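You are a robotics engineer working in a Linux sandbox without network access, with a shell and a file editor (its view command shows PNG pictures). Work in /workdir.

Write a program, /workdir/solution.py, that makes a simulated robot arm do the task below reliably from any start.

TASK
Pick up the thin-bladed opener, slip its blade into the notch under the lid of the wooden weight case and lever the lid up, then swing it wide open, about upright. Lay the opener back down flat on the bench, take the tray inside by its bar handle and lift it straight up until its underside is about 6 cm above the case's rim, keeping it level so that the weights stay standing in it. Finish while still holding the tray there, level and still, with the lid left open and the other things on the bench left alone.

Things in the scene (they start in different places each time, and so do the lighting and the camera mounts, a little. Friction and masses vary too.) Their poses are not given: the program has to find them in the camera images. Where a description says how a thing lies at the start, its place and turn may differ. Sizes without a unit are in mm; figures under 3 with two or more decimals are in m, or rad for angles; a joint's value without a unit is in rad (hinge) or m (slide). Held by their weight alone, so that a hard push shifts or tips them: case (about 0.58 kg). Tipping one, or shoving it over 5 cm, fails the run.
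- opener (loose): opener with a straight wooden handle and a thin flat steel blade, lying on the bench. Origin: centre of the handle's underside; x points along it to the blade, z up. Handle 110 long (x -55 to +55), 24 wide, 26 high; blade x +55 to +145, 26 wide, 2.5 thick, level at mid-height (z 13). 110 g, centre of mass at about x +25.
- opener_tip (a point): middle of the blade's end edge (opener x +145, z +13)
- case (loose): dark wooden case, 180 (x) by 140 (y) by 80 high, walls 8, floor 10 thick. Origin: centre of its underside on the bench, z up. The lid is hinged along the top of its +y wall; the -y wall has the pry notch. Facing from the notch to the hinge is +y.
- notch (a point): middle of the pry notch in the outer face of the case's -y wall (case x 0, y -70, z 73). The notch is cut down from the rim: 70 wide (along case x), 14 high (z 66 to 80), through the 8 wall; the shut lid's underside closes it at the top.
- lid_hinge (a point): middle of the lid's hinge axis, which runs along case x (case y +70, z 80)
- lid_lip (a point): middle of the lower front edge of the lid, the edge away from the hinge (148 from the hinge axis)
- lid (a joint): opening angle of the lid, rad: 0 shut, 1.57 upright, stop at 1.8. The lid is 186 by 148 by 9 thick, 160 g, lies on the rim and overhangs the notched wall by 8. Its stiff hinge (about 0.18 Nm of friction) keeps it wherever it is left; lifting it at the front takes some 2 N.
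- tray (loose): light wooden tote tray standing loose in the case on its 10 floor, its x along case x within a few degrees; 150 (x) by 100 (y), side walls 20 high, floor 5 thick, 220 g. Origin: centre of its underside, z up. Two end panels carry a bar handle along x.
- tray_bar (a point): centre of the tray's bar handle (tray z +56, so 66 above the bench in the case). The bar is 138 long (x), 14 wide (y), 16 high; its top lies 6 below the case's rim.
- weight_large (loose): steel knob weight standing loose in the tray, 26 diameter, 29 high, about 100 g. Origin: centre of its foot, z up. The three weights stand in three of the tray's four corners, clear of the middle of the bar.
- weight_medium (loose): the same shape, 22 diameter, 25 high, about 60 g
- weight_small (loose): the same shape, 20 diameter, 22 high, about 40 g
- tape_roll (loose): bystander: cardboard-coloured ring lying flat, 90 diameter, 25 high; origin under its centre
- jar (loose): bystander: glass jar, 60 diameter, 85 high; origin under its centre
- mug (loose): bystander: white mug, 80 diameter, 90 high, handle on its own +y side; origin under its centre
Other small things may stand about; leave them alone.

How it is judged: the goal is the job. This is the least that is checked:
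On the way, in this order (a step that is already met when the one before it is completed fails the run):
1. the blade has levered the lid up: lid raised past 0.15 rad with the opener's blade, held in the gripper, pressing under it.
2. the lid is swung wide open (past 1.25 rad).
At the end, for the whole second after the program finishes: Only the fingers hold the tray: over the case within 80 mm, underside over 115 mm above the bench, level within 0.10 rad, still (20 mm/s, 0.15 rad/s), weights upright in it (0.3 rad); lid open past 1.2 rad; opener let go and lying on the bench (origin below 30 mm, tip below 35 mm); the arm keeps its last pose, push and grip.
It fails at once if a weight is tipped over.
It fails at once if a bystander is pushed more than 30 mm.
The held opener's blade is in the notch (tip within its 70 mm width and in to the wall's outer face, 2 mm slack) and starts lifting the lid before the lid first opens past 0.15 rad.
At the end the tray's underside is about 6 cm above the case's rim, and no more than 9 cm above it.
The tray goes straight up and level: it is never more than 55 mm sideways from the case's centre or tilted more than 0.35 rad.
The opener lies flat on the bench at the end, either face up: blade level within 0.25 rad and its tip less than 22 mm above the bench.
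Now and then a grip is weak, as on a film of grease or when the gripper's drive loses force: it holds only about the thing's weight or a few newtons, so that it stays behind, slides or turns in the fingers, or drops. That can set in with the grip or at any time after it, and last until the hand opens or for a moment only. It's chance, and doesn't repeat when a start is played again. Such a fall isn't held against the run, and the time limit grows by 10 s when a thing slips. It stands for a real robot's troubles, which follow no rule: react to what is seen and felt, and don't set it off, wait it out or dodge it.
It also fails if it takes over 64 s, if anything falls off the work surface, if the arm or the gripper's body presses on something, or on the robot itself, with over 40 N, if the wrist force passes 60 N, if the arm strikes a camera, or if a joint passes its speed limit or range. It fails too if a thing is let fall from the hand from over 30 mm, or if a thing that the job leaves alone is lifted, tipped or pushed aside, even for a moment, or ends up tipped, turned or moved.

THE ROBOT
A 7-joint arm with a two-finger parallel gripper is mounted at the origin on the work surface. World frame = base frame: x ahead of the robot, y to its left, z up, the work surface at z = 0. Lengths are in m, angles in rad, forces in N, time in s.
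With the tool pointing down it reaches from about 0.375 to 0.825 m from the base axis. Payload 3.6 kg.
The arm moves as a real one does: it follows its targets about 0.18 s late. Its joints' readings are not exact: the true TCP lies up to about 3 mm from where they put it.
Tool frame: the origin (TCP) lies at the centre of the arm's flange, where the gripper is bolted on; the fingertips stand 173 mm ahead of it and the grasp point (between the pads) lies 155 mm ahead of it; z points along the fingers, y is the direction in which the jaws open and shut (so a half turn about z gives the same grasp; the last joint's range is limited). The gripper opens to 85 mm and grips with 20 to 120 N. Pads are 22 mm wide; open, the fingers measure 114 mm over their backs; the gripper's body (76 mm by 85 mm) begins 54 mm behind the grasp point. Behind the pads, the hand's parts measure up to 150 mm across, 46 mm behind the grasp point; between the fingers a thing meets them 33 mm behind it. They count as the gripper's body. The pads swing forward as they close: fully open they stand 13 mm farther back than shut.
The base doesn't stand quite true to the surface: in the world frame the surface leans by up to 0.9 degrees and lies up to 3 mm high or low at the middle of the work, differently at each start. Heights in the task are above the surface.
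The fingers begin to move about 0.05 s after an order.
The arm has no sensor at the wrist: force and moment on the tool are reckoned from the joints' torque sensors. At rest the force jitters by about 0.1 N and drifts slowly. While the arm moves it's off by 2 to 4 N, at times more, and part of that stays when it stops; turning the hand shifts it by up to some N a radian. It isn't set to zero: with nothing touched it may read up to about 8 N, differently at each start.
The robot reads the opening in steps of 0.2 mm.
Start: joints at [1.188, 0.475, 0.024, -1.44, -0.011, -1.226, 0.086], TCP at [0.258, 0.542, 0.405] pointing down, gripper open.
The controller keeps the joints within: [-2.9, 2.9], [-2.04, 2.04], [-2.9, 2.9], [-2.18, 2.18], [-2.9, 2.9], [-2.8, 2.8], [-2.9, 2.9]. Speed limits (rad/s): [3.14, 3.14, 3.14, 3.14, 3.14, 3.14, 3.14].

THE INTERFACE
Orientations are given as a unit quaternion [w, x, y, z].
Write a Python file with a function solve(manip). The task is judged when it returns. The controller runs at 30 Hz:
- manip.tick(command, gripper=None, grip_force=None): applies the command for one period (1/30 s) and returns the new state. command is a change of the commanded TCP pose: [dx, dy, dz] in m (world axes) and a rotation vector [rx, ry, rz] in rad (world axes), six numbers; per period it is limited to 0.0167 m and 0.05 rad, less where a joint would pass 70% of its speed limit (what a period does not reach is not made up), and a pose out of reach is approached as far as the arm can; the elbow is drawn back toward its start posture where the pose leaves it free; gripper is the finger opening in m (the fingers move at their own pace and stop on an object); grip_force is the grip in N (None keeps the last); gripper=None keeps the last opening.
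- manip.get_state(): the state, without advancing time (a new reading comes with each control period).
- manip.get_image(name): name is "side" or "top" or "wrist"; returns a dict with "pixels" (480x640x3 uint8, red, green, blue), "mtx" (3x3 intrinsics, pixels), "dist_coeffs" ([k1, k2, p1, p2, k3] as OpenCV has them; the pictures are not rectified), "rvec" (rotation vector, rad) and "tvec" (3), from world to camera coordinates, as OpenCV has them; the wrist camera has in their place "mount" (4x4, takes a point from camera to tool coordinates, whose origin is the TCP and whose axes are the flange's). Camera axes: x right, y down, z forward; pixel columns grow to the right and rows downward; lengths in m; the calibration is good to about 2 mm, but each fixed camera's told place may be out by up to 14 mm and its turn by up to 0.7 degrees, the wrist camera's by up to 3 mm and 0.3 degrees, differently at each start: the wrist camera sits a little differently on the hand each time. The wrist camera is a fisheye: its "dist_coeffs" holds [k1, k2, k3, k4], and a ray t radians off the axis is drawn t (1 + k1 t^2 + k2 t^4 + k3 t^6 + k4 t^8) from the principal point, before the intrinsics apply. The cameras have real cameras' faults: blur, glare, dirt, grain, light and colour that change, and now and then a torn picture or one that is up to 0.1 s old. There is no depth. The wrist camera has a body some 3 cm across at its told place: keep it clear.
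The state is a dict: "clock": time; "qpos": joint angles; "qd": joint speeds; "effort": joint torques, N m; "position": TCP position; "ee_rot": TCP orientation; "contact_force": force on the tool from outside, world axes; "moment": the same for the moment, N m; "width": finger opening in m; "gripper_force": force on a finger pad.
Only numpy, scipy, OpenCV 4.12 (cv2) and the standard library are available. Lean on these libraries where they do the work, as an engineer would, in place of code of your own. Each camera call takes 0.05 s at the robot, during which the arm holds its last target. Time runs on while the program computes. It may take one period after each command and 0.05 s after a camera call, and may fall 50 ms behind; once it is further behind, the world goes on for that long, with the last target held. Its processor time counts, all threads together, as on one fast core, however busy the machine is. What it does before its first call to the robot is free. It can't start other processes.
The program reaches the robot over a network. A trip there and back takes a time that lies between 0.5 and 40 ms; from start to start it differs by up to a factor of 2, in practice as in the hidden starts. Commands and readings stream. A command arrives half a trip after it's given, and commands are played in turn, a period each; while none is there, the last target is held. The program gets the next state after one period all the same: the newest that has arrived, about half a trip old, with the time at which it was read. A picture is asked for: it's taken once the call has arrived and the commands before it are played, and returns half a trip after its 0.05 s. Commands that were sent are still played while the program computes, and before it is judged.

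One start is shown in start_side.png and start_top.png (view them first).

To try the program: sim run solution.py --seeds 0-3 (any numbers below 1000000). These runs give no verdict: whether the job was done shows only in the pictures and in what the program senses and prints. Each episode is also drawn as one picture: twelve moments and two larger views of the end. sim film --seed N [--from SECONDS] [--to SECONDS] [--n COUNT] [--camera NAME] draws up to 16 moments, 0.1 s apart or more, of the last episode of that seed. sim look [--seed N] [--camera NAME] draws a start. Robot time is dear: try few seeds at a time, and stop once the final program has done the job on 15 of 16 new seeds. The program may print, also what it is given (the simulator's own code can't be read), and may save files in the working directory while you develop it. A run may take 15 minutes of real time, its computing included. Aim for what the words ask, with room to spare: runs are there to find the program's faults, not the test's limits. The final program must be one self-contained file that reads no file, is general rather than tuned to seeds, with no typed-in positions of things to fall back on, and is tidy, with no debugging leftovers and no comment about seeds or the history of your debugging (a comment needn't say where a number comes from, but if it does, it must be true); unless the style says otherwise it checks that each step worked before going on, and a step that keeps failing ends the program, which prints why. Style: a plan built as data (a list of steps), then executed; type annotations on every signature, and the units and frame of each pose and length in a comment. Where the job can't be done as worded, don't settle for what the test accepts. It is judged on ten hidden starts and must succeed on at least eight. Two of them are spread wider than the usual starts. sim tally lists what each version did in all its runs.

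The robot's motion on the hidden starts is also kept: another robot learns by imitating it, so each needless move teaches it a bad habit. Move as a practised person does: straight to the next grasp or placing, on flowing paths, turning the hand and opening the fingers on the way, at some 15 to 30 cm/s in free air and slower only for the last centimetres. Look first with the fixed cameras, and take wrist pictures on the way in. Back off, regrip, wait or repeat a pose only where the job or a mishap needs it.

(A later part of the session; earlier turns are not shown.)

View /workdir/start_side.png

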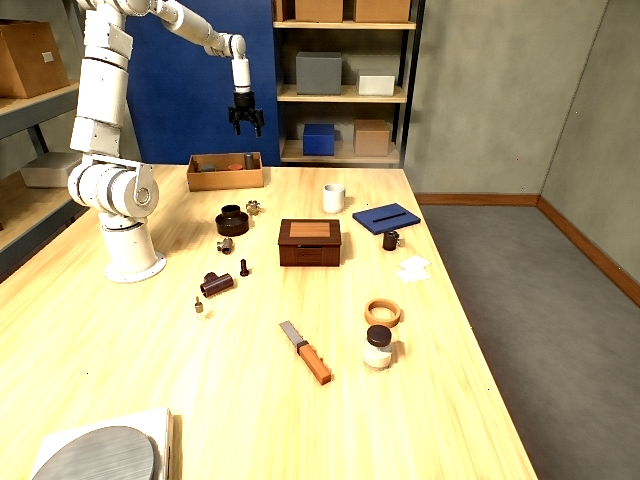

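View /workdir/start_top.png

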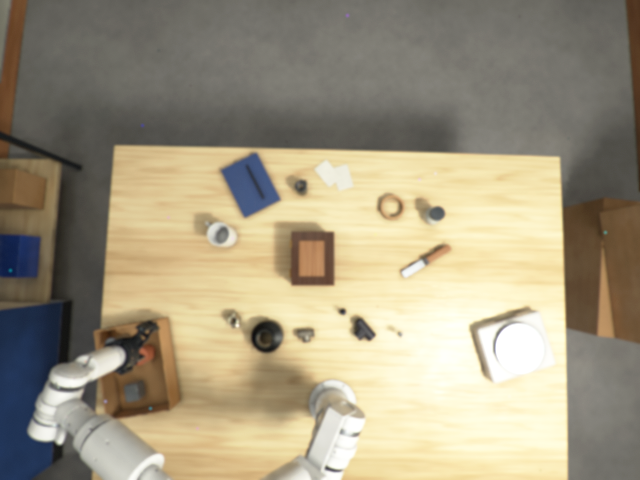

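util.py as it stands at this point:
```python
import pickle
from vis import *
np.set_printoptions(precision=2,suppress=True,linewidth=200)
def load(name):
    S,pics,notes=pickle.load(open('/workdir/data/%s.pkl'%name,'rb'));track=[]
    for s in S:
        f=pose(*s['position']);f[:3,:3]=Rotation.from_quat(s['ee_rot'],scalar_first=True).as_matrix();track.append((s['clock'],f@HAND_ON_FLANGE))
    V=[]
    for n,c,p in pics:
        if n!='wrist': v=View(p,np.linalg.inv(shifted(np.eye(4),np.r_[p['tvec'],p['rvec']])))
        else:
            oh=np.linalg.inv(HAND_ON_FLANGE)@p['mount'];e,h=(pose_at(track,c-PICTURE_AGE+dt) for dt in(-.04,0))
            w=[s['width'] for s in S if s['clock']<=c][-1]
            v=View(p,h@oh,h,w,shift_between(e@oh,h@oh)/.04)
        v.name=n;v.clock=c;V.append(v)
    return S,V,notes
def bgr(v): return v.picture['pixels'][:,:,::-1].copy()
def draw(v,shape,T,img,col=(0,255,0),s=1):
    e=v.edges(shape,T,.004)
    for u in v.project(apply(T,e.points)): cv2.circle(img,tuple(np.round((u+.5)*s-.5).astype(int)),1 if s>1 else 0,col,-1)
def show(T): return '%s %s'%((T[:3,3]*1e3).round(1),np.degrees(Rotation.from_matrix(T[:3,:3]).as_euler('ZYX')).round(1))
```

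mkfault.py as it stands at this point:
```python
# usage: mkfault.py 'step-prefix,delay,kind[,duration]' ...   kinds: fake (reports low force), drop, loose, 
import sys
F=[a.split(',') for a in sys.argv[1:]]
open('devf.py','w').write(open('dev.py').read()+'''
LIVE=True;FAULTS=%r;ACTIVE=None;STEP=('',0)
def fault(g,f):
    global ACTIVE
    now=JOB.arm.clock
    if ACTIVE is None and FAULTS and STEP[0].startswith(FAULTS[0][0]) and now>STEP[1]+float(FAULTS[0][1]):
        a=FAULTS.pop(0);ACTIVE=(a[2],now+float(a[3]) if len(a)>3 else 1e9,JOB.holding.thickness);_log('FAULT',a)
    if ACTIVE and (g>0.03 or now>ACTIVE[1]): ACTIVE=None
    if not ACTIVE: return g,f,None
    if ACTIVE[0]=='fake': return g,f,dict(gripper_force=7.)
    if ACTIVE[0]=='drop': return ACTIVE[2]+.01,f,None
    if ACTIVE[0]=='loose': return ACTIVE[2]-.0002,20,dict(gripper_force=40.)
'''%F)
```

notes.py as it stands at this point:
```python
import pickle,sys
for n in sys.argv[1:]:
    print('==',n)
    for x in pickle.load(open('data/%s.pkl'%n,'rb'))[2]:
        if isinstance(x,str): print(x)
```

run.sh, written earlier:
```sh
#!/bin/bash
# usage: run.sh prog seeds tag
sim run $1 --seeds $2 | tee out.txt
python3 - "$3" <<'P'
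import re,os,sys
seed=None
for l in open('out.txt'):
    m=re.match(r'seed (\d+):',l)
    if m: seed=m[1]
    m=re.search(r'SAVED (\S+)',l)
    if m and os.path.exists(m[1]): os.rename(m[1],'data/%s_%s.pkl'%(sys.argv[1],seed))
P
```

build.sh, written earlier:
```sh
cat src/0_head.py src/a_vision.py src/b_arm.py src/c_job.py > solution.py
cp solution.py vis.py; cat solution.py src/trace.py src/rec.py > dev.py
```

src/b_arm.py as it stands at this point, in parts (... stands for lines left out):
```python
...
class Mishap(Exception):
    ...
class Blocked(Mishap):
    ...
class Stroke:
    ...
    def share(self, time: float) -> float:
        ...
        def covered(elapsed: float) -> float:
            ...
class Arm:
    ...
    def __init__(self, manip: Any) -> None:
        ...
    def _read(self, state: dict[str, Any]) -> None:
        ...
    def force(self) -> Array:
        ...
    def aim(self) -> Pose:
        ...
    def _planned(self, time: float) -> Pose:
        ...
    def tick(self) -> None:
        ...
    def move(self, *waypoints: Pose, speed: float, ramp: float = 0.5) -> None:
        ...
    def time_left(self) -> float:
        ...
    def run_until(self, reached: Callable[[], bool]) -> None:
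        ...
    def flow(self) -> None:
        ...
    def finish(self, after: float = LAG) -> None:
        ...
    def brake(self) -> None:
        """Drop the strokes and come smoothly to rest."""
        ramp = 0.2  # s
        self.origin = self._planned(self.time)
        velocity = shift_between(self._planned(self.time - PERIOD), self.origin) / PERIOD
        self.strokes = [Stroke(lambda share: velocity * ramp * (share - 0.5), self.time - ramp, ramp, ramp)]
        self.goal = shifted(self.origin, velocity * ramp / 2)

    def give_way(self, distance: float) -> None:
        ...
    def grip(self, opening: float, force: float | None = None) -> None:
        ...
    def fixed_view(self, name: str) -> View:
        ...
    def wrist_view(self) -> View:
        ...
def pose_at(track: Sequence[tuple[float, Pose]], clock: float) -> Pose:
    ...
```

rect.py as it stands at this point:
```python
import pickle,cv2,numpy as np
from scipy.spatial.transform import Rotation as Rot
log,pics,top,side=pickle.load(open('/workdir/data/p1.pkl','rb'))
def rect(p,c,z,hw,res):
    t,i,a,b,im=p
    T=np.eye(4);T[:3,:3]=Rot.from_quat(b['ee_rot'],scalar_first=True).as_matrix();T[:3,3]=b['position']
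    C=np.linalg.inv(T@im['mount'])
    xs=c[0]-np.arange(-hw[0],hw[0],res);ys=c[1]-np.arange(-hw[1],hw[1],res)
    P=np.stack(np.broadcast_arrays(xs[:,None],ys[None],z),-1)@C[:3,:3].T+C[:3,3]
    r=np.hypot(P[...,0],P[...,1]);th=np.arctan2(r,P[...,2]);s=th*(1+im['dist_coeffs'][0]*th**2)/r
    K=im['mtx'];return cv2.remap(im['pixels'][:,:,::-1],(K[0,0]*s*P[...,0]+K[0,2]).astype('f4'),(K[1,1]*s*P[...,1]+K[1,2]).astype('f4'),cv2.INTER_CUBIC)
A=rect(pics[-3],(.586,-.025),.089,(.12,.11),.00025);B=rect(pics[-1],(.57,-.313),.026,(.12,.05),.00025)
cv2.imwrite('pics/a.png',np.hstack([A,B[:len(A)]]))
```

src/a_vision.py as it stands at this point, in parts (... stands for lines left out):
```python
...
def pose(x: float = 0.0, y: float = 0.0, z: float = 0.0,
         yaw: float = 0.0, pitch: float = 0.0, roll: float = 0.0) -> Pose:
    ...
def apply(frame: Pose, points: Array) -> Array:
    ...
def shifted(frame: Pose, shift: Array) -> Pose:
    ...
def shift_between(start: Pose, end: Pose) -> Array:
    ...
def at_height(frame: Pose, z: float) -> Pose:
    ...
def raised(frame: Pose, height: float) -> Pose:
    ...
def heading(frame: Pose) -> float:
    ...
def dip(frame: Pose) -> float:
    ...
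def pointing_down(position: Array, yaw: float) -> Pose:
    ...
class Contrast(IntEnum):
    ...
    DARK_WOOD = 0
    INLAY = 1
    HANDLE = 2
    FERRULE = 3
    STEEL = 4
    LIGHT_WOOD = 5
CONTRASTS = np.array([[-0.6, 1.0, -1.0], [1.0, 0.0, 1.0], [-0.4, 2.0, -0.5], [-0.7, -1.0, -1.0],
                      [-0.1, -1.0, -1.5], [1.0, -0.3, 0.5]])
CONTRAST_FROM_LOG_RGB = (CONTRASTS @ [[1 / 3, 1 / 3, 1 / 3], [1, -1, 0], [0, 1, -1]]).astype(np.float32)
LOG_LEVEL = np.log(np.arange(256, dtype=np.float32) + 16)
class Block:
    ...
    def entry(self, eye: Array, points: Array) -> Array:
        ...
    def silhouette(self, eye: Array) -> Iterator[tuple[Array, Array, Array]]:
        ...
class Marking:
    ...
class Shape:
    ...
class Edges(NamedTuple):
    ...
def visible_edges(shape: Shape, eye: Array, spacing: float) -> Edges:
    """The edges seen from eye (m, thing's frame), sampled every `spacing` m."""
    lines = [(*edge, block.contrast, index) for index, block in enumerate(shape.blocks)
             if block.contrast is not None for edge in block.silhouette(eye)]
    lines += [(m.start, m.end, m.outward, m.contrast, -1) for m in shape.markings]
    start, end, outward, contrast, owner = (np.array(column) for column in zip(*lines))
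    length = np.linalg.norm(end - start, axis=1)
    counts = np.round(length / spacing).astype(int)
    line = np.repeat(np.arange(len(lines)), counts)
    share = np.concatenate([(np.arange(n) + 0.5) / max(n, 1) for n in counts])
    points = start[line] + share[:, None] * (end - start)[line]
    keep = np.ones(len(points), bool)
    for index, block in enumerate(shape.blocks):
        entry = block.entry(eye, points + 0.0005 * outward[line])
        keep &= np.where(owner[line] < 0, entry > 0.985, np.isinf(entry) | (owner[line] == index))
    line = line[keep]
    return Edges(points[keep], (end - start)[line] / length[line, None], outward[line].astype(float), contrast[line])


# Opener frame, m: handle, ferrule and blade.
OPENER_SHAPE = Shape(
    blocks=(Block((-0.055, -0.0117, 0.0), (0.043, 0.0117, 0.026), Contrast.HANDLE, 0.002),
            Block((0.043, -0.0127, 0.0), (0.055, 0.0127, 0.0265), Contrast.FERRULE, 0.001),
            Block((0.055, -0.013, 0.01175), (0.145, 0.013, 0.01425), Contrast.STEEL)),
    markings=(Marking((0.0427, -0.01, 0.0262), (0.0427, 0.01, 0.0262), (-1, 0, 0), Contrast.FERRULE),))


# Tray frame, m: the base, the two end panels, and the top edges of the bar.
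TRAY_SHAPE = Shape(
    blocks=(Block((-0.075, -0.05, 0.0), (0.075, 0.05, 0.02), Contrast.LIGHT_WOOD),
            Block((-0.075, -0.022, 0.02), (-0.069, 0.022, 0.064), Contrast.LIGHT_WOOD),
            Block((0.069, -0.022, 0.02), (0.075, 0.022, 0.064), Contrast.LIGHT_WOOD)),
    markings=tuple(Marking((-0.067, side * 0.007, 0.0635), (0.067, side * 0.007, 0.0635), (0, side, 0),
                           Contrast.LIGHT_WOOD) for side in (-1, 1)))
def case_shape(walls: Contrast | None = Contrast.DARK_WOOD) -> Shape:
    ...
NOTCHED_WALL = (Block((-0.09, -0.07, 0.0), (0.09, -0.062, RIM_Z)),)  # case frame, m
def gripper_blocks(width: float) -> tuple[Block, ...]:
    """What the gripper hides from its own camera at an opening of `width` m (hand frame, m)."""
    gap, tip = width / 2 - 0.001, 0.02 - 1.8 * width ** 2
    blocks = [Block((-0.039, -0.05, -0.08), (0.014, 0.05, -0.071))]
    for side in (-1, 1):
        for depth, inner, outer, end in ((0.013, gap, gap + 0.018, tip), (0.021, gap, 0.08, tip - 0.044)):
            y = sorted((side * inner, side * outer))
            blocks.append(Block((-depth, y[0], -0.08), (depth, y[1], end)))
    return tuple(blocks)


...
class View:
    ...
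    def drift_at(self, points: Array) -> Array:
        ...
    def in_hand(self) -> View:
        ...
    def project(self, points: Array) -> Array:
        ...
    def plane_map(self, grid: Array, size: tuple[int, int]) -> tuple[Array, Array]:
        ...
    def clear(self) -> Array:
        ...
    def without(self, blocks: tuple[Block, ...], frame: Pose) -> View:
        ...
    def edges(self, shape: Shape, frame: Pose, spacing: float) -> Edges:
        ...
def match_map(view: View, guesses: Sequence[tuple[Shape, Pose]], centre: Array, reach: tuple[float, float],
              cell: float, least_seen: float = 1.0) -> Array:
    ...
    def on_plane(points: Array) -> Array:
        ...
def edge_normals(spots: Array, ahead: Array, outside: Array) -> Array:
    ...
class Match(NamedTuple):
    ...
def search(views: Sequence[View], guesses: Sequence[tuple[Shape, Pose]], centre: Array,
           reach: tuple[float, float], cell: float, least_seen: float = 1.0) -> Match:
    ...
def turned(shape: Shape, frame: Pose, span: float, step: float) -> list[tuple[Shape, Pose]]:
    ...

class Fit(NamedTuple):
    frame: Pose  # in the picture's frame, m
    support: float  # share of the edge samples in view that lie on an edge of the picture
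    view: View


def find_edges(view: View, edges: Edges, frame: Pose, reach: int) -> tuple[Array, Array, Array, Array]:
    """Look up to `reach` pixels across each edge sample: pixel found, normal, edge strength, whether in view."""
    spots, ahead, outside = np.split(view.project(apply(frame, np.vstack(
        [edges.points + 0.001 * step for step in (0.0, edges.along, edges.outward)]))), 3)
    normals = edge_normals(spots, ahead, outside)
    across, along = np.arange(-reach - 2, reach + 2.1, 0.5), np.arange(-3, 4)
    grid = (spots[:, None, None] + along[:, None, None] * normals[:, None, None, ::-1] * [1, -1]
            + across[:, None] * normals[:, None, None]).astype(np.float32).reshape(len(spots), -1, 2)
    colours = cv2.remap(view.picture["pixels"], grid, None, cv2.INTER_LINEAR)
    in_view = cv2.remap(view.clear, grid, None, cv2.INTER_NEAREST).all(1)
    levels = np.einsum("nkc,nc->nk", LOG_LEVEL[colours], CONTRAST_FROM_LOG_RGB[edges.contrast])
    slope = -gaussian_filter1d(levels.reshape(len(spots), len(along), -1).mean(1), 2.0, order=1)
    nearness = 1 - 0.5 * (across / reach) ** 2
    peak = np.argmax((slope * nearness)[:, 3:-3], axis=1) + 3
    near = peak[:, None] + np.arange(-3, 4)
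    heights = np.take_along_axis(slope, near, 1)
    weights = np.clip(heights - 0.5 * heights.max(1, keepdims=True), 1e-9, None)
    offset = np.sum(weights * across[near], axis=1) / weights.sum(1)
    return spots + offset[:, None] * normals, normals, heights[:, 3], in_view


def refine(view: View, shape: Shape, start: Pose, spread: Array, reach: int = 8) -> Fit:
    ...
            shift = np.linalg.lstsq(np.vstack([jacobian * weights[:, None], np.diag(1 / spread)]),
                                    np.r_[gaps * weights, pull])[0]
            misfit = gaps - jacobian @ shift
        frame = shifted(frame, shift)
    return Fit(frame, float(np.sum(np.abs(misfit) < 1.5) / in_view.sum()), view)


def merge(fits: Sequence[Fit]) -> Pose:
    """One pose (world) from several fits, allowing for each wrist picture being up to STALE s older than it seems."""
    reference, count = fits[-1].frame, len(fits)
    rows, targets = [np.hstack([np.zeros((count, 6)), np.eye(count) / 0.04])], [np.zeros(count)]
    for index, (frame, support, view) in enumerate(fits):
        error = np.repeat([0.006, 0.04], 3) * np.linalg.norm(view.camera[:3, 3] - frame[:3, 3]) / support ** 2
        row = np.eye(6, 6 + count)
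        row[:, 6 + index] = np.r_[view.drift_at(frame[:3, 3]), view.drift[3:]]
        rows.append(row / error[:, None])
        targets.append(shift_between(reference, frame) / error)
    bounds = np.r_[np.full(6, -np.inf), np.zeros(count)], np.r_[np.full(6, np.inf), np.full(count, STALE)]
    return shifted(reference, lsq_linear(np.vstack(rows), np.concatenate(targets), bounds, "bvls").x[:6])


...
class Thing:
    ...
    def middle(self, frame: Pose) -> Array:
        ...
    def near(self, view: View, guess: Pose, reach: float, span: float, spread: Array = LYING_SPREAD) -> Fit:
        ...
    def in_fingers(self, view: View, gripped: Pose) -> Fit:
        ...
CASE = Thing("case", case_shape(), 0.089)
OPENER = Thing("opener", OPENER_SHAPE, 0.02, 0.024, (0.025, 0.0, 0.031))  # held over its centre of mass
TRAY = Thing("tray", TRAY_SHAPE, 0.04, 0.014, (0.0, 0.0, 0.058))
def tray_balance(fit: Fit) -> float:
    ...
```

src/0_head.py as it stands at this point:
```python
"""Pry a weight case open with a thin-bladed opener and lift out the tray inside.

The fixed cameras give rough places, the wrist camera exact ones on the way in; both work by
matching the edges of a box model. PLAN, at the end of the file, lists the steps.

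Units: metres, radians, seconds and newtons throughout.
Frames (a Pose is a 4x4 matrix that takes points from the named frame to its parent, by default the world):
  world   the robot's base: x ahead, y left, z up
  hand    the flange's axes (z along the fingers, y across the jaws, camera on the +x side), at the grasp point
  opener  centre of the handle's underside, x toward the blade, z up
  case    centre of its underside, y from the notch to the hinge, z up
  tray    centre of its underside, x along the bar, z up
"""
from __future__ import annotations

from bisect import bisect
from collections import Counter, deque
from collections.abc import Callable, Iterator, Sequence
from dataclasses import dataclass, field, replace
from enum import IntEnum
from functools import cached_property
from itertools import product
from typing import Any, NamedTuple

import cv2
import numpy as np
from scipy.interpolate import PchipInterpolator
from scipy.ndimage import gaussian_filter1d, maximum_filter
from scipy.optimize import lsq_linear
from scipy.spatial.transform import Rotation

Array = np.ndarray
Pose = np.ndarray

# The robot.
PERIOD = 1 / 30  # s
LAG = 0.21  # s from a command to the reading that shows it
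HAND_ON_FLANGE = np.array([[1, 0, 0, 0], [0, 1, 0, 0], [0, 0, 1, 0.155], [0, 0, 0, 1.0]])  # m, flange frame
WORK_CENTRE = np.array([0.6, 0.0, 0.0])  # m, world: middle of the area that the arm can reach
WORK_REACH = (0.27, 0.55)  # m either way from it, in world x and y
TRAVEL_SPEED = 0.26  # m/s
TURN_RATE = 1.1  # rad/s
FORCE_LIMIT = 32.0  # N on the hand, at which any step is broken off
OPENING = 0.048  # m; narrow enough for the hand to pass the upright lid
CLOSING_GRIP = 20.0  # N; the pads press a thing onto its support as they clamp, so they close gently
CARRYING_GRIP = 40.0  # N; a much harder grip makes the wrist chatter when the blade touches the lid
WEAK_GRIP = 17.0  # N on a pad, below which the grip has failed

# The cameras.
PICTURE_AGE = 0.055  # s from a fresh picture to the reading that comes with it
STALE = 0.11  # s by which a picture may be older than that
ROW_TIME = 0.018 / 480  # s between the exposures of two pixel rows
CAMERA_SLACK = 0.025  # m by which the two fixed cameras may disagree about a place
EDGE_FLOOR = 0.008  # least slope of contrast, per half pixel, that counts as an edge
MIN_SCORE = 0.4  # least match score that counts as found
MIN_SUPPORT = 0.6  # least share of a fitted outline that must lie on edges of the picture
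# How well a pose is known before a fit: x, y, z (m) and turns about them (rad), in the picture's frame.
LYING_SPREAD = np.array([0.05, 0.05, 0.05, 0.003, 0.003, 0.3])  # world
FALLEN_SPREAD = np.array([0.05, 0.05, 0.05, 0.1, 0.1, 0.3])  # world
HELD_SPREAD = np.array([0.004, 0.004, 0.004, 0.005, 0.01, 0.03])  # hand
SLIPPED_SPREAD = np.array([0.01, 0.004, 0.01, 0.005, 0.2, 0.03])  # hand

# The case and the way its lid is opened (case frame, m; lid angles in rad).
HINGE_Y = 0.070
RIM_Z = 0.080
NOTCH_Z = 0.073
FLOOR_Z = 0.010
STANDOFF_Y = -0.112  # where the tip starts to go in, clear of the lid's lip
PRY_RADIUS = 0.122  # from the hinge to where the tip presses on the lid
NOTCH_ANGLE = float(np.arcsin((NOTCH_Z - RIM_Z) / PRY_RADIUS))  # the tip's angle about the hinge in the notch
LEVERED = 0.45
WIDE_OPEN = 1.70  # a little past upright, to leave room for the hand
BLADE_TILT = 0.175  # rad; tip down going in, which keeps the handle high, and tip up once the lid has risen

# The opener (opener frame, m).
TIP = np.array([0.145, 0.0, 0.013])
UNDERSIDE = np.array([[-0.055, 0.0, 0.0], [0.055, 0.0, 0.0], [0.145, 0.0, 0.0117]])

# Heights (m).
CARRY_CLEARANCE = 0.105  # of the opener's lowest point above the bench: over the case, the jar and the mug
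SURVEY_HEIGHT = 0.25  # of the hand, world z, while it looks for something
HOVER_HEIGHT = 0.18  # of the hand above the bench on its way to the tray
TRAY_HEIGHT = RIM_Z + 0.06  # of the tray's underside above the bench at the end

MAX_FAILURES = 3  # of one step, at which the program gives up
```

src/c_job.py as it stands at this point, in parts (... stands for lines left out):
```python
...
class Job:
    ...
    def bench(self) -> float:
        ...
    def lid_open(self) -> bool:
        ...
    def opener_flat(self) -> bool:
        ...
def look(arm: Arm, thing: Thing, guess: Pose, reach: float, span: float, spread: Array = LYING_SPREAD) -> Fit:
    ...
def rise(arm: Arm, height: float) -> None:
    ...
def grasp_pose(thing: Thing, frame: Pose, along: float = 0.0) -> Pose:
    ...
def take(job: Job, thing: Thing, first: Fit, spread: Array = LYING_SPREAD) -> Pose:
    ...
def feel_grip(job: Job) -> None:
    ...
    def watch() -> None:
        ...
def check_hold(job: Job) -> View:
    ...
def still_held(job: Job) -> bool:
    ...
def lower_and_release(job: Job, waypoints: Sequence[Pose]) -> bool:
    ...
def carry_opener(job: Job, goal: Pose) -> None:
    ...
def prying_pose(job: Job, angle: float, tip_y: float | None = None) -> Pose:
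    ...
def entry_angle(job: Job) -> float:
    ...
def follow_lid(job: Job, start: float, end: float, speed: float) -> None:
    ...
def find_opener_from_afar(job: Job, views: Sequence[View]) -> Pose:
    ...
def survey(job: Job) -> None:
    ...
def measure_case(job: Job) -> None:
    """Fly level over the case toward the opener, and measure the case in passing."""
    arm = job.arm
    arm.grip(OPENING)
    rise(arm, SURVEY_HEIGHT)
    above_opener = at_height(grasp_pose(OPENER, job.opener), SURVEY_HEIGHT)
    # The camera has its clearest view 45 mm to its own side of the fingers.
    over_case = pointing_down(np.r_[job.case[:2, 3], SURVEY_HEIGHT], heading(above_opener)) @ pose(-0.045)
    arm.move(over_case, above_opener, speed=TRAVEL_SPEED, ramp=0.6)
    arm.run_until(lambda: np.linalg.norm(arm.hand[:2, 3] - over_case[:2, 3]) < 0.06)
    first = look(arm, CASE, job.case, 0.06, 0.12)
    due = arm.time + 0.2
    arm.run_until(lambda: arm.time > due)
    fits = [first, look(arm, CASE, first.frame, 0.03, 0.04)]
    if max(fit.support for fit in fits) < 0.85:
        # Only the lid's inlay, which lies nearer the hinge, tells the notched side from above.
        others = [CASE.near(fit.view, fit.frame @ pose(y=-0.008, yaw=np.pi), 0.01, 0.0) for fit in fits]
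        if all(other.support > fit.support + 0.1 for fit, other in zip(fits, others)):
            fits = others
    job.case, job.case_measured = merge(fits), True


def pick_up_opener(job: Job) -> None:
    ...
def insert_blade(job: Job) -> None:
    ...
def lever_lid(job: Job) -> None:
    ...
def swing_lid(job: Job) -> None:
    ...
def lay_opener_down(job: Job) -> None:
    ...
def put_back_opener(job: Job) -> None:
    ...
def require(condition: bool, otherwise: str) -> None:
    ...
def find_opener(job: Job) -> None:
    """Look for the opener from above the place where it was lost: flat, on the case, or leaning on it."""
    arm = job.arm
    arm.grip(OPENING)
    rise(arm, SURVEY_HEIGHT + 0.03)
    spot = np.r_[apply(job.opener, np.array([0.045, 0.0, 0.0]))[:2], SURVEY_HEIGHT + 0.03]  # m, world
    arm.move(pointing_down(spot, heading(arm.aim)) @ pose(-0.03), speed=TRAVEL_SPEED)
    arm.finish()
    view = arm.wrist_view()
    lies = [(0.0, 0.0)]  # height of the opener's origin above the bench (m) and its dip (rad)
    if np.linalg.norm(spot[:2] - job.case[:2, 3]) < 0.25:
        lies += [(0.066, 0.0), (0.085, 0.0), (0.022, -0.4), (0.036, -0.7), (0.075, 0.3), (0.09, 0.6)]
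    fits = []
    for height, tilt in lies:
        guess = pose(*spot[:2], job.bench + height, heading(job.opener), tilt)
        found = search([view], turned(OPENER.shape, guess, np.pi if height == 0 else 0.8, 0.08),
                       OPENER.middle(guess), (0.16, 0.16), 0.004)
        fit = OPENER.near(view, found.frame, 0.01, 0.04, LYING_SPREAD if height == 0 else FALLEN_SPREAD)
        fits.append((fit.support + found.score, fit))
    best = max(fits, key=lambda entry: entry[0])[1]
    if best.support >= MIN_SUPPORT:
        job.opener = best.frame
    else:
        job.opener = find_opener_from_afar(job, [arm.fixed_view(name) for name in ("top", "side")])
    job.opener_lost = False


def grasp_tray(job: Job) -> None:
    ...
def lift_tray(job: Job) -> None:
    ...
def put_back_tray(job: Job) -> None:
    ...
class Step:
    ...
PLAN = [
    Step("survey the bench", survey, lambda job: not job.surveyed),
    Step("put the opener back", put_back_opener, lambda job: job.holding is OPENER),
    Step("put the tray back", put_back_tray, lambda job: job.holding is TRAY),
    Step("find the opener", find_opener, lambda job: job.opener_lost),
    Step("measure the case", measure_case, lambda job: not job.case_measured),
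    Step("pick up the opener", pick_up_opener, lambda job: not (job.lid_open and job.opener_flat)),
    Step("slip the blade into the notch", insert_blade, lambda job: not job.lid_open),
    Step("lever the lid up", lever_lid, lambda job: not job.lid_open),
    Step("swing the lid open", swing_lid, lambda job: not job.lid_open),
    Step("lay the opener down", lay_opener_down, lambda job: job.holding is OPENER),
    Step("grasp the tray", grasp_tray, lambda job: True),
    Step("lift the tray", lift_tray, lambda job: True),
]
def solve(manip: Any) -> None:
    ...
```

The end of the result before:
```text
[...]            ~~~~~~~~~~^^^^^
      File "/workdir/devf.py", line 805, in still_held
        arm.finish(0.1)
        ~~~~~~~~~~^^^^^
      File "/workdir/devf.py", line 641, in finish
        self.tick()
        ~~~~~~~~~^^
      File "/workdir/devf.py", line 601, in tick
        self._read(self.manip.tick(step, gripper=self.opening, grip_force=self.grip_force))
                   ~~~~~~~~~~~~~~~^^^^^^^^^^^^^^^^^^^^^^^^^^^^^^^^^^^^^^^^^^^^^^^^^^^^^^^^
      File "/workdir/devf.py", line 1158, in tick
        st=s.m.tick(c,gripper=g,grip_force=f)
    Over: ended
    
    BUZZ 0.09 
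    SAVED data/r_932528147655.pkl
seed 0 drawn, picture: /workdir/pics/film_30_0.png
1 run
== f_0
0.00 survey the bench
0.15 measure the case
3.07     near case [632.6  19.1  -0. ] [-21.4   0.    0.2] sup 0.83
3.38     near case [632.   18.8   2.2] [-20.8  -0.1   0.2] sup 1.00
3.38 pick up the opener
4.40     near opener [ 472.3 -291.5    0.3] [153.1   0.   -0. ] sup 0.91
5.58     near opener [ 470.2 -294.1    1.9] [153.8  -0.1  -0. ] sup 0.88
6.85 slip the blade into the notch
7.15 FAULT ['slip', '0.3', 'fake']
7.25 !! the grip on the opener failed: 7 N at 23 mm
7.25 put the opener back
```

```bash
cd /workdir; python3 - <<'E'
s=open('src/b_arm.py').read()
a='''        self.origin = self._planned(self.time)
        velocity = shift_between(self._planned(self.time - PERIOD), self.origin) / PERIOD
'''
assert a in s
s=s.replace(a,'''        velocity = shift_between(self._planned(self.time - PERIOD), self._planned(self.time)) / PERIOD
        self.origin = self._planned(self.time)
''')
open('src/b_arm.py','w').write(s)
E
sh build.sh; wc -l src/*.py; python3 - <<'E'
from util import *
class M:
    def __init__(s): s.p=np.array([.5,0,.3]);s.t=0;s.v=[]
    def get_state(s): return dict(position=s.p.copy(),ee_rot=[0,1,0,0],clock=s.t,width=.05,gripper_force=0,contact_force=np.array([0,0,s.t]))
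    def tick(s,c,**k): s.p+=c[:3];s.t+=1/30;s.v.append(c[2]*30);return s.get_state()
m=M();a=Arm(m);a.move(raised(a.hand,.2),speed=.22,ramp=.4);a.run_until(lambda:a.time>.5);a.brake();a.finish();print(np.array(m.v))
E
python3 mkfault.py 'slip,0.3,fake' 'lift,0.9,fake'; ./run.sh devf.py 0 f; python3 notes.py f_0
```

```text
   87 src/0_head.py
  435 src/a_vision.py
  166 src/b_arm.py
  438 src/c_job.py
   15 src/cal.py
   28 src/rec.py
   46 src/t1.py
   23 src/trace.py
 1238 total
[0.   0.01 0.02 0.04 0.07 0.1  0.12 0.15 0.17 0.19 0.21 0.22 0.22 0.22 0.22 0.22 0.21 0.18 0.14 0.08 0.03 0.01 0.   0.   0.   0.   0.   0.   0.  ]
seed 0: ran (33.4 s, 0.36 s of it while the program computed)
  peaks (forces smoothed over 0.04 s; joint_speed as a share of its limit): {'wrist_N': 13.57, 'joint_speed': 0.41}
  printed:
    Trouble in 'slip the blade into the notch': the grip on the opener failed: 7 N at 23 mm.
    Trouble in 'lift the tray': the grip on the tray failed: 7 N at 13 mm.
    Done: the lid is open, the opener laid down and the tray held above the case.
    BUZZ 0.10 
    SAVED data/r_14784936352.pkl
seed 0 drawn, picture: /workdir/pics/film_31_0.png
1 run
== f_0
0.00 survey the bench
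0.15 measure the case
3.12     near case [633.9  15.7  -3.6] [-21.6  -0.1  -0.2] sup 0.64
3.44     near case [632.   23.6   2.7] [-21.4  -0.1  -0.1] sup 1.00
3.44 pick up the opener
4.46     near opener [ 472.3 -291.6    0.7] [152.6  -0.   -0. ] sup 0.84
5.64     near opener [ 469.9 -294.1    6.7] [153.7  -0.1  -0. ] sup 0.80
6.88 slip the blade into the notch
7.21 FAULT ['slip', '0.3', 'fake']
7.31 !! the grip on the opener failed: 7 N at 23 mm
7.31 put the opener back
7.73     in_fingers opener [24.6  0.9 37.1] [179.9  -0.2 180. ] sup 0.91
9.52     near opener [ 474.8 -290.1   -1.2] [150.9  -0.1  -0.1] sup 0.93
9.52 pick up the opener
9.67     near opener [ 474.9 -289.7   -0.8] [151.   -0.2  -0.1] sup 0.92
10.48     near opener [ 474.4 -289.8    5.4] [151.   -0.3  -0.1] sup 0.85
11.72 slip the blade into the notch
13.67     in_fingers opener [26.5  1.  35.5] [-179.9   -0.5  180. ] sup 0.89
15.27 lever the lid up
15.96     in_fingers opener [26.5  0.9 35.7] [179.9   0.  179.9] sup 1.00
15.96 swing the lid open
16.84     in_fingers opener [26.4  0.8 36.1] [-179.9    0.1 -180. ] sup 0.94
17.93     in_fingers opener [26.4  0.7 36.2] [-180.     0.5  180. ] sup 0.96
17.93     near tray [638.4  28.3  13.8] [-20.4  -0.1  -0. ] sup 0.79
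17.93 lay the opener down
21.34     near opener [ 470.6 -296.    -1.3] [153.1  -0.1  -0.1] sup 0.92
21.34 grasp the tray
23.32     near tray [634.2  25.4  16. ] [-20.2  -0.   -0. ] sup 0.77
23.32     balance 13.4
24.69 lift the tray
25.52     in_fingers tray [-15.1   0.4  58.2] [  -0.     0.2 -179.3] sup 0.95
25.62 FAULT ['lift', '0.9', 'fake']
25.72 !! the grip on the tray failed: 7 N at 13 mm
25.72 put the tray back
26.10     in_fingers tray [-14.5  -0.3  55.8] [  -0.1    0.2 -179.7] sup 0.77
27.48 grasp the tray
28.16     near tray [633.6  27.1  13.7] [-20.2   0.1   0.1] sup 0.59
28.27     near tray [633.8  27.2  12.3] [-20.3   0.    0.2] sup 0.65
28.37     near tray [634.3  27.3  13.3] [-20.2   0.1   0.2] sup 0.75
28.37     balance 13.4
29.77 lift the tray
30.58     in_fingers tray [-13.8   0.6  57.2] [  -0.1   -1.3 -179.4] sup 0.85
31.97     in_fingers tray [-13.6   0.5  57.4] [ -0.2  -1.3 180. ] sup 0.89
```

```bash
cd /workdir; cat > view.py <<'E'
# usage: view.py run:time:thing ...
from util import *
import sys,re
def fits(name):
    S,V,n=load(name);out=[]
    for x in n:
        m=isinstance(x,str) and re.match(r'(\S+)\s+(near|in_fingers) (\w+) \[(.*?)\] \[(.*?)\] sup (\S+)',x)
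        if m:
            v=min([v for v in V if v.name=='wrist'],key=lambda v:abs(v.clock-float(m[1])))
            T=pose(*np.array(m[4].split(),float)/1e3,*np.radians(np.array(m[5].split(),float)))
            out.append((float(m[1]),m[2],dict(case=CASE,opener=OPENER,tray=TRAY)[m[3]],v if m[2]=='near' else v.in_hand(),T,float(m[6])))
    return out
if __name__=='__main__':
    o=[]
    for a in sys.argv[1:]:
        name,t=a.split(':');t_,k,th,v,T,sup=min(fits(name),key=lambda f:abs(f[0]-float(t))+1e-3*(f[2] is not TRAY))
        img=bgr(v);e=v.edges(th.shape,T,.004);found,nr,st,iv=find_edges(v,e,T,3);sp=v.project(apply(T,e.points));gap=np.abs(np.sum((found-sp)*nr,1))
        for u,s,i,g in zip(sp,st,iv,gap):
            if i: cv2.circle(img,tuple(np.round(u).astype(int)),1,(255,0,0) if s<EDGE_FLOOR else (0,0,255) if g>1.5 else (0,255,0),-1)
        cv2.putText(img,'%s %.2f v=%s'%(a,sup,v.drift[:3].round(2)),(5,20),0,.6,(255,255,255),2);o.append(img)
    while len(o)%3:o.append(o[0]*0)
    cv2.imwrite('pics/a.png',np.vstack([np.hstack(o[i:i+3]) for i in range(0,len(o),3)]))
E
python3 view.py f_0:3.12 a_1:2.16 f_0:4.46 f_0:5.64 f_0:23.32 f_0:28.16 f_0:26.1 a_1:21.63 f_0:13.67
python3 - <<'E'
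from util import *
for name in('a_1','f_0','t2_22','t2_23','t1_20','t1_21'):
    S,V,n=load(name);c=np.array([s['clock'] for s in S]);tick=np.array(['cmd' in s for s in S])
    print(name,[round(v.clock-c[tick&(c<v.clock)][-1],3) for v in V if v.name=='wrist'][:12])
E
```

View /workdir/pics/a.png

```text
a_1 [np.float64(0.092), np.float64(0.092), np.float64(0.092), np.float64(0.1), np.float64(0.1), np.float64(0.092), np.float64(0.092), np.float64(0.092), np.float64(0.1), np.float64(0.1), np.float64(0.092), np.float64(0.092)]
f_0 [np.float64(0.092), np.float64(0.083), np.float64(0.083), np.float64(0.083), np.float64(0.092), np.float64(0.083), np.float64(0.083), np.float64(0.083), np.float64(0.083), np.float64(0.092), np.float64(0.083), np.float64(0.083)]
t2_22 [np.float64(0.083), np.float64(0.083), np.float64(0.083), np.float64(0.075), np.float64(0.075), np.float64(0.083), np.float64(0.083), np.float64(0.083), np.float64(0.075), np.float64(0.075), np.float64(0.083), np.float64(0.075)]
t2_23 [np.float64(0.075), np.float64(0.075), np.float64(0.075), np.float64(0.083), np.float64(0.083), np.float64(0.083), np.float64(0.083), np.float64(0.083), np.float64(0.075), np.float64(0.075), np.float64(0.075), np.float64(0.083)]
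t1_20 [np.float64(0.075), np.float64(0.075), np.float64(0.075), np.float64(0.075), np.float64(0.075), np.float64(0.075), np.float64(0.075), np.float64(0.075), np.float64(0.075), np.float64(0.075), np.float64(0.075), np.float64(0.075)]
t1_21 [np.float64(0.083), np.float64(0.083), np.float64(0.083), np.float64(0.083), np.float64(0.083), np.float64(0.083), np.float64(0.083), np.float64(0.083), np.float64(0.083), np.float64(0.083), np.float64(0.083), np.float64(0.083)]
```

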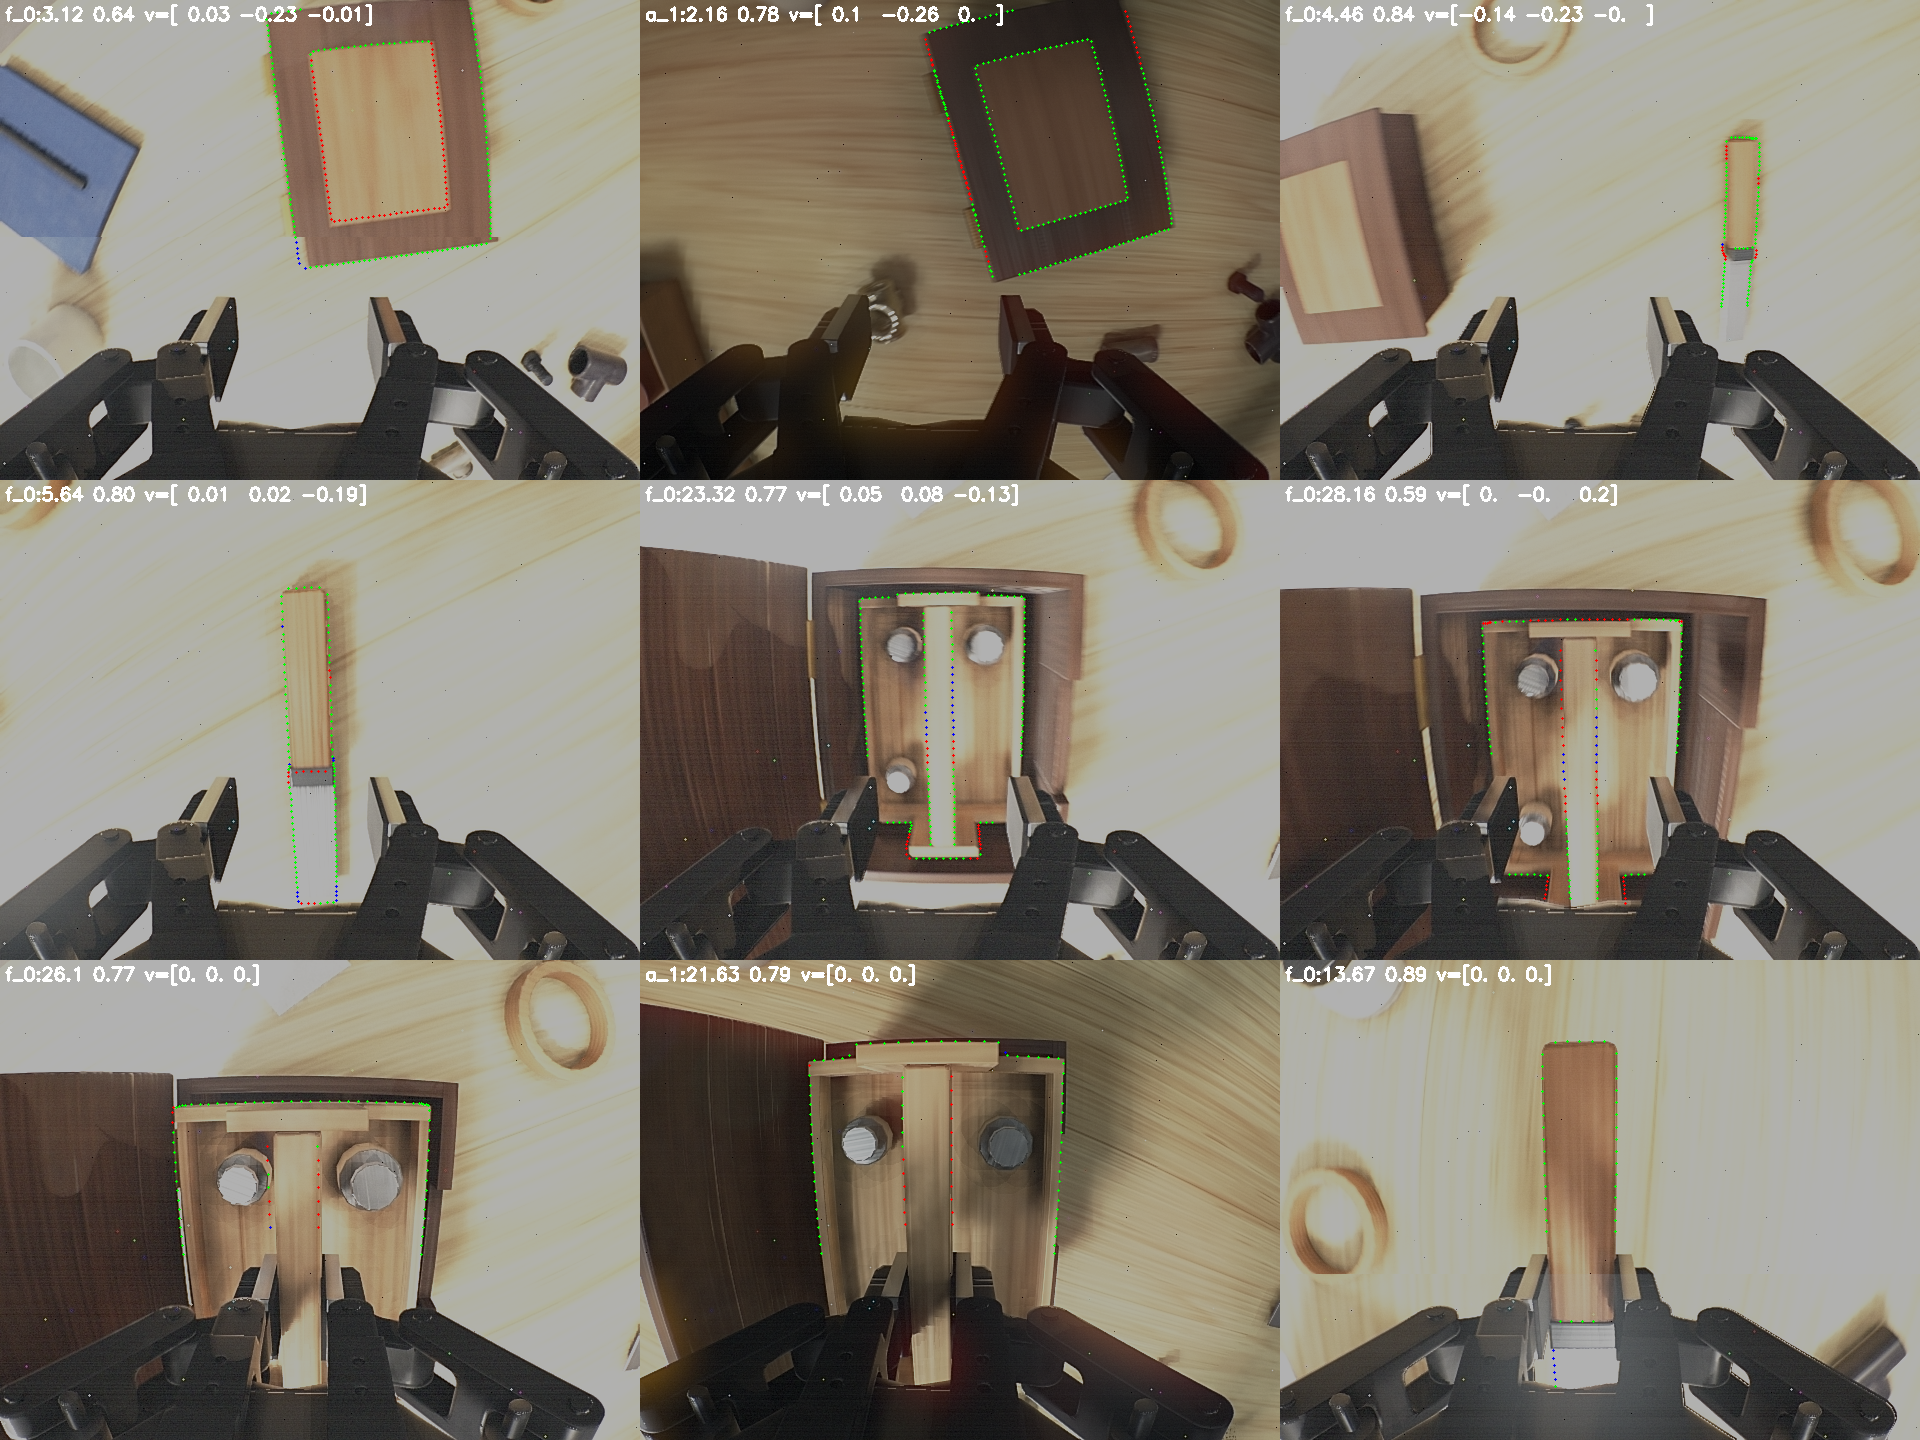

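```bash
cd /workdir; cp vis.py vis_old.py; python3 - <<'E'
def rep(a,b):
    global s
    assert a in s,a
    s=s.replace(a,b)
s=open('src/a_vision.py').read()
rep("Block((-0.039, -0.05, -0.08), (0.014, 0.05, -0.071))","Block((-0.039, -0.025, -0.08), (0.019, 0.025, -0.064))")
rep("side * 0.007, 0.0635), (0.067, side * 0.007","side * 0.0066, 0.0635), (0.067, side * 0.0066")
s=s.replace("-0.022, 0.02)","-0.0216, 0.02)").replace(" 0.022, 0.064)"," 0.0216, 0.064)")
i=s.index("def find_edges");j=s.index("def merge(")
s=s[:i]+'''class Found(NamedTuple):
    """What a picture shows across each edge sample."""
    pixels: Array  # where the edge lies
    normals: Array  # outward, in the picture
    strength: Array  # slope of the contrast, per half pixel
    brighter: Array  # 1 where the inner side is much the brighter, -1 where the outer is
    in_view: Array


def find_edges(view: View, edges: Edges, frame: Pose, reach: int) -> Found:
    """Look up to `reach` pixels across each edge sample of a thing at `frame`."""
    spots, ahead, outside = np.split(view.project(apply(frame, np.vstack(
        [edges.points + 0.001 * step for step in (0.0, edges.along, edges.outward)]))), 3)
    normals = edge_normals(spots, ahead, outside)
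    across, along = np.arange(-reach - 2, reach + 2.1, 0.5), np.arange(-3, 4)  # pixels
    grid = (spots[:, None, None] + along[:, None, None] * normals[:, None, None, ::-1] * [1, -1]
            + across[:, None] * normals[:, None, None]).astype(np.float32).reshape(len(spots), -1, 2)
    colours = cv2.remap(view.picture["pixels"], grid, None, cv2.INTER_LINEAR)
    levels = LOG_LEVEL[colours].reshape(len(spots), len(along), -1, 3).mean(1)
    slope = -gaussian_filter1d(np.einsum("nkc,nc->nk", levels, CONTRAST_FROM_LOG_RGB[edges.contrast]), 2.0, order=1)
    nearness = 1 - 0.5 * (across / reach) ** 2
    near = np.argmax((slope * nearness)[:, 3:-3], axis=1)[:, None] + np.arange(7)
    heights = np.take_along_axis(slope, near, 1)
    weights = np.clip(heights - 0.5 * heights.max(1, keepdims=True), 1e-9, None)
    offset = np.sum(weights * across[near], axis=1) / weights.sum(1)
    brighter = np.tanh((levels[:, :3] - levels[:, -3:]).mean((1, 2)) / 0.6)
    return Found(spots + offset[:, None] * normals, normals, heights[:, 3], brighter,
                 cv2.remap(view.clear, grid, None, cv2.INTER_NEAREST).all(1))


def refine(view: View, shape: Shape, start: Pose, spread: Array, reach: int = 8) -> Fit:
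    """Fit a thing's pose to the picture's edges from `start`, first looking `reach` pixels either way.

    The fit is drawn toward `start` as far as `spread` (m, rad, as in `shifted`) says it is known.
    Glare and motion blur shift edges toward their dark side; how far each does is fitted as well."""
    frame = start
    for pixels in (reach, 5, 4):
        edges = view.edges(shape, frame, 0.004)
        found = find_edges(view, edges, frame, pixels)
        used = found.in_view & (found.strength > EDGE_FLOOR)
        if used.sum() < 10:
            return Fit(start, 0.0, view)
        points, normals = apply(frame, edges.points[used]), found.normals[used]
        spots, *nudged = np.split(view.project(np.vstack([points, *(points + 1e-4 * np.eye(3)[:, None])])), 4)
        gaps = np.sum((found.pixels[used] - spots) * normals, axis=1)  # pixels
        slopes = np.sum((np.array(nudged) - spots) * normals, axis=2).T / 1e-4  # pixels per m
        smear = np.abs(np.sum(slopes * view.drift_at(points), axis=1))  # pixels per s
        jacobian = np.column_stack([slopes, np.cross(points - frame[:3, 3], slopes),
                                    found.brighter[used], found.brighter[used] * smear])
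        prior = np.diag(1 / np.r_[spread, 0.5, 0.004])
        pull = prior @ np.r_[shift_between(frame, start), 0.0, 0.0]
        misfit = gaps
        for scale in np.geomspace(pixels, 0.8, 6):  # reweighted least squares, ever stricter about outliers
            weights = 1 / np.hypot(1, misfit / scale)
            solved = np.linalg.lstsq(np.vstack([jacobian * weights[:, None], prior]), np.r_[gaps * weights, pull])[0]
            misfit = gaps - jacobian @ solved
        frame = shifted(frame, solved[:6])
    tolerance = np.maximum(1.5, 0.0006 * np.linalg.norm(slopes, axis=1))  # pixels
    return Fit(frame, float(np.sum(np.abs(misfit) < tolerance) / found.in_view.sum()), view)


'''+s[j:]
open('src/a_vision.py','w').write(s)
s=open('src/0_head.py').read()
rep("[0.004, 0.004, 0.004, 0.005, 0.01, 0.03]","[0.004, 0.004, 0.004, 0.015, 0.01, 0.03]");rep("[0.01, 0.004, 0.01, 0.005, 0.2, 0.03]","[0.01, 0.004, 0.01, 0.015, 0.2, 0.03]")
open('src/0_head.py','w').write(s)
s=open('src/c_job.py').read()
rep("view 45 mm","view 30 mm");rep("pose(-0.045)","pose(-0.03)")
open('src/c_job.py','w').write(s)
s=open('view.py').read()
rep("found,nr,st,iv=","found,nr,st,_,iv=");open('view.py','w').write(s)
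E
sh build.sh; cat > cmp.py <<'E'
from view import *
import vis_old as O
def old(v): return O.View(v.picture,v.camera,v.hand,v.width,v.drift)
def both(th,v,T,top=None):
    f=th.near(v,T,.04,.08);g=getattr(O,th.name.upper()).near(old(v),T,.04,.08);return '%.1f(%.2f)|%.1f(%.2f)'%(g.frame[2,3]*1e3,g.support,f.frame[2,3]*1e3,f.support)
print('old|new')
for name in('cal_20','cal_21','cal_22'):
    S,V,n=load(name);print(name,'case',*[both(CASE,v,n[0][0]) for v in V[2:9]]);print('     op',*[both(OPENER,v,n[0][1]) for v in V[9:]])
for name in('t1_20','t1_21','t1_22','t2_22','t2_23'):
    S,V,n=load(name);W=V[2:];case,op,held=n[1];print(name,'case',*[both(CASE,v,case) for v in W[:2]],'op',*[both(OPENER,v,op) for v in W[2:4]])
    W=[v for v in W if v.name=='wrist']
    print('    tip z',*['%.1f|%.1f'%tuple(1e3*apply(f.frame,TIP)[2] for f in(O.OPENER.in_fingers(old(v),held),OPENER.in_fingers(v,held))) for v in W[4:-2]])
for name in('a_1','f_0'):
    for t,k,th,v,T,sup in fits(name):
        if k=='near': print(name,t,th.name,both(th,v,T))
        else: f=th.in_fingers(v,T);print(name,t,'held',th.name,show(f.frame),'%.2f>%.2f'%(sup,f.support))
E
python3 cmp.py
```

```text
old|new
cal_20 case 0.4(1.00)|0.3(1.00) -0.2(1.00)|-0.4(1.00) -0.2(1.00)|-0.3(1.00) -1.8(1.00)|-1.8(1.00) -0.0(0.87)|-0.2(0.84) -0.5(0.83)|0.5(0.99) -0.6(0.87)|0.5(0.98)
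     op 5.1(1.00)|4.9(1.00) 2.2(0.98)|1.7(0.97) 1.8(0.80)|1.6(0.84)
cal_21 case 2.3(1.00)|2.1(1.00) 1.7(1.00)|1.6(1.00) 1.3(1.00)|1.3(1.00) 1.1(1.00)|1.2(1.00) 1.0(1.00)|1.1(1.00) 1.3(0.88)|1.6(1.00) 1.4(0.75)|1.6(1.00)
     op 4.8(0.77)|4.6(0.77) 2.2(0.87)|2.5(0.83) 1.0(0.88)|1.0(0.92)
cal_22 case -2.3(0.99)|-2.5(0.99) -2.7(1.00)|-2.9(1.00) -2.9(1.00)|-3.0(1.00) -5.3(0.87)|-5.1(0.89) -2.9(1.00)|-3.1(1.00) -2.8(0.96)|-2.7(0.98) -3.1(0.95)|-2.5(1.00)
     op -0.5(0.92)|0.2(0.92) -2.3(0.99)|-2.2(0.99) -3.4(0.95)|-3.4(0.97)
t1_20 case -2.3(0.83)|-0.7(0.95) -0.9(0.93)|-0.2(1.00) op 3.4(0.65)|1.9(0.83) 3.3(0.95)|3.5(0.96)
    tip z 18.8|18.5 18.7|18.4 18.9|18.5 18.7|18.4 17.9|18.0 17.7|17.7
t1_21 case 0.4(0.81)|1.2(1.00) 0.9(1.00)|1.1(1.00) op 2.0(0.90)|2.4(0.89) -0.3(0.94)|0.2(0.96)
    tip z 17.2|17.1 17.1|17.1 17.5|17.3 17.2|16.6 16.4|16.1 15.8|16.0
t1_22 case -3.9(0.81)|-3.3(0.98) -3.1(1.00)|-2.9(1.00) op -4.8(0.97)|-4.8(0.91) -1.4(0.98)|-1.7(0.98)
    tip z 17.4|17.3 18.4|17.9 18.2|17.9 18.6|18.0 18.3|17.9 17.1|17.3 17.0|17.1
t2_22 case -4.4(0.81)|-3.4(0.99) -3.0(1.00)|-2.9(1.00) op -4.4(0.93)|-4.7(0.90) -14.3(0.98)|-14.2(0.98)
    tip z 15.4|14.9 15.3|15.0 15.6|15.1 15.4|14.9 14.4|14.4 13.9|13.9
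t2_23 case -0.0(0.82)|1.3(0.88) 2.0(1.00)|2.8(1.00) op 6.3(0.77)|5.6(0.78) -1.5(0.96)|-1.4(0.95)
    tip z 16.8|16.8 17.6|17.7 18.0|18.2 17.7|17.8 17.4|17.6 17.0|17.5
a_1 2.16 case -1.2(0.80)|-0.5(0.95)
a_1 2.45 case 0.7(1.00)|0.7(1.00)
a_1 3.64 opener -0.8(0.99)|-0.0(0.98)
a_1 4.88 opener -0.9(0.97)|-1.2(0.97)
a_1 8.01 held opener [23.5 -1.9 30.2] [-179.9   -0.6  179.9] 1.00>1.00
a_1 10.33 held opener [23.6 -1.8 30.1] [-180.    -0.8  179.9] 1.00>1.00
a_1 11.22 held opener [23.6 -1.8 30.4] [-179.9   -0.6 -179.9] 0.93>1.00
a_1 12.32 held opener [23.3 -1.7 30.7] [ 179.9    0.2 -179.9] 0.95>1.00
a_1 12.32 tray 11.9(0.57)|11.9(0.62)
a_1 15.92 opener -0.4(0.95)|-0.9(0.94)
a_1 18.08 tray 13.2(0.85)|11.9(0.85)
a_1 20.27 held tray [ 4.1 -2.3 57.9] [  -0.    -0.5 -179.8] 0.97>0.93
a_1 21.63 held tray [ 3.8 -2.6 59. ] [   0.1   -0.7 -179.8] 0.79>0.90
f_0 3.12 case -3.7(0.64)|0.8(0.81)
f_0 3.44 case 2.7(1.00)|3.0(1.00)
f_0 4.46 opener 0.7(0.84)|0.2(0.81)
f_0 5.64 opener 6.5(0.80)|1.9(0.87)
f_0 7.73 held opener [24.6  0.8 37. ] [179.9  -0.3 179.8] 0.91>0.98
f_0 9.52 opener -1.2(0.93)|-1.6(0.90)
f_0 9.67 opener -0.9(0.92)|-1.5(0.94)
f_0 10.48 opener 5.3(0.85)|0.5(0.93)
f_0 13.67 held opener [26.5  1.  35.6] [-179.9   -0.7  179.9] 0.89>0.95
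f_0 15.96 held opener [26.5  0.8 35.8] [179.7  -0.  179.6] 1.00>1.00
f_0 16.84 held opener [26.4  0.7 36.1] [-179.9    0.3  179.9] 0.94>0.98
f_0 17.93 held opener [26.3  0.8 36.4] [179.9   1.  179.9] 0.96>1.00
f_0 17.93 tray 13.8(0.55)|13.7(0.66)
f_0 21.34 opener -1.3(0.92)|-1.8(0.91)
f_0 23.32 tray 16.0(0.77)|14.0(0.78)
f_0 25.52 held tray [-15.3   0.3  58.5] [  -0.     0.1 -179.3] 0.95>0.95
f_0 26.1 held tray [-14.7  -0.1  56.7] [  -0.1    0.  -179.9] 0.77>0.79
f_0 28.16 tray 13.7(0.60)|14.1(0.71)
f_0 28.27 tray 12.3(0.67)|13.4(0.71)
f_0 28.37 tray 13.3(0.75)|15.5(0.86)
f_0 30.58 held tray [-14.1   0.6  57.6] [  -0.1   -1.6 -179.3] 0.85>0.87
f_0 31.97 held tray [-13.8   0.5  57.4] [  -0.1   -1.7 -179.9] 0.89>0.92
```

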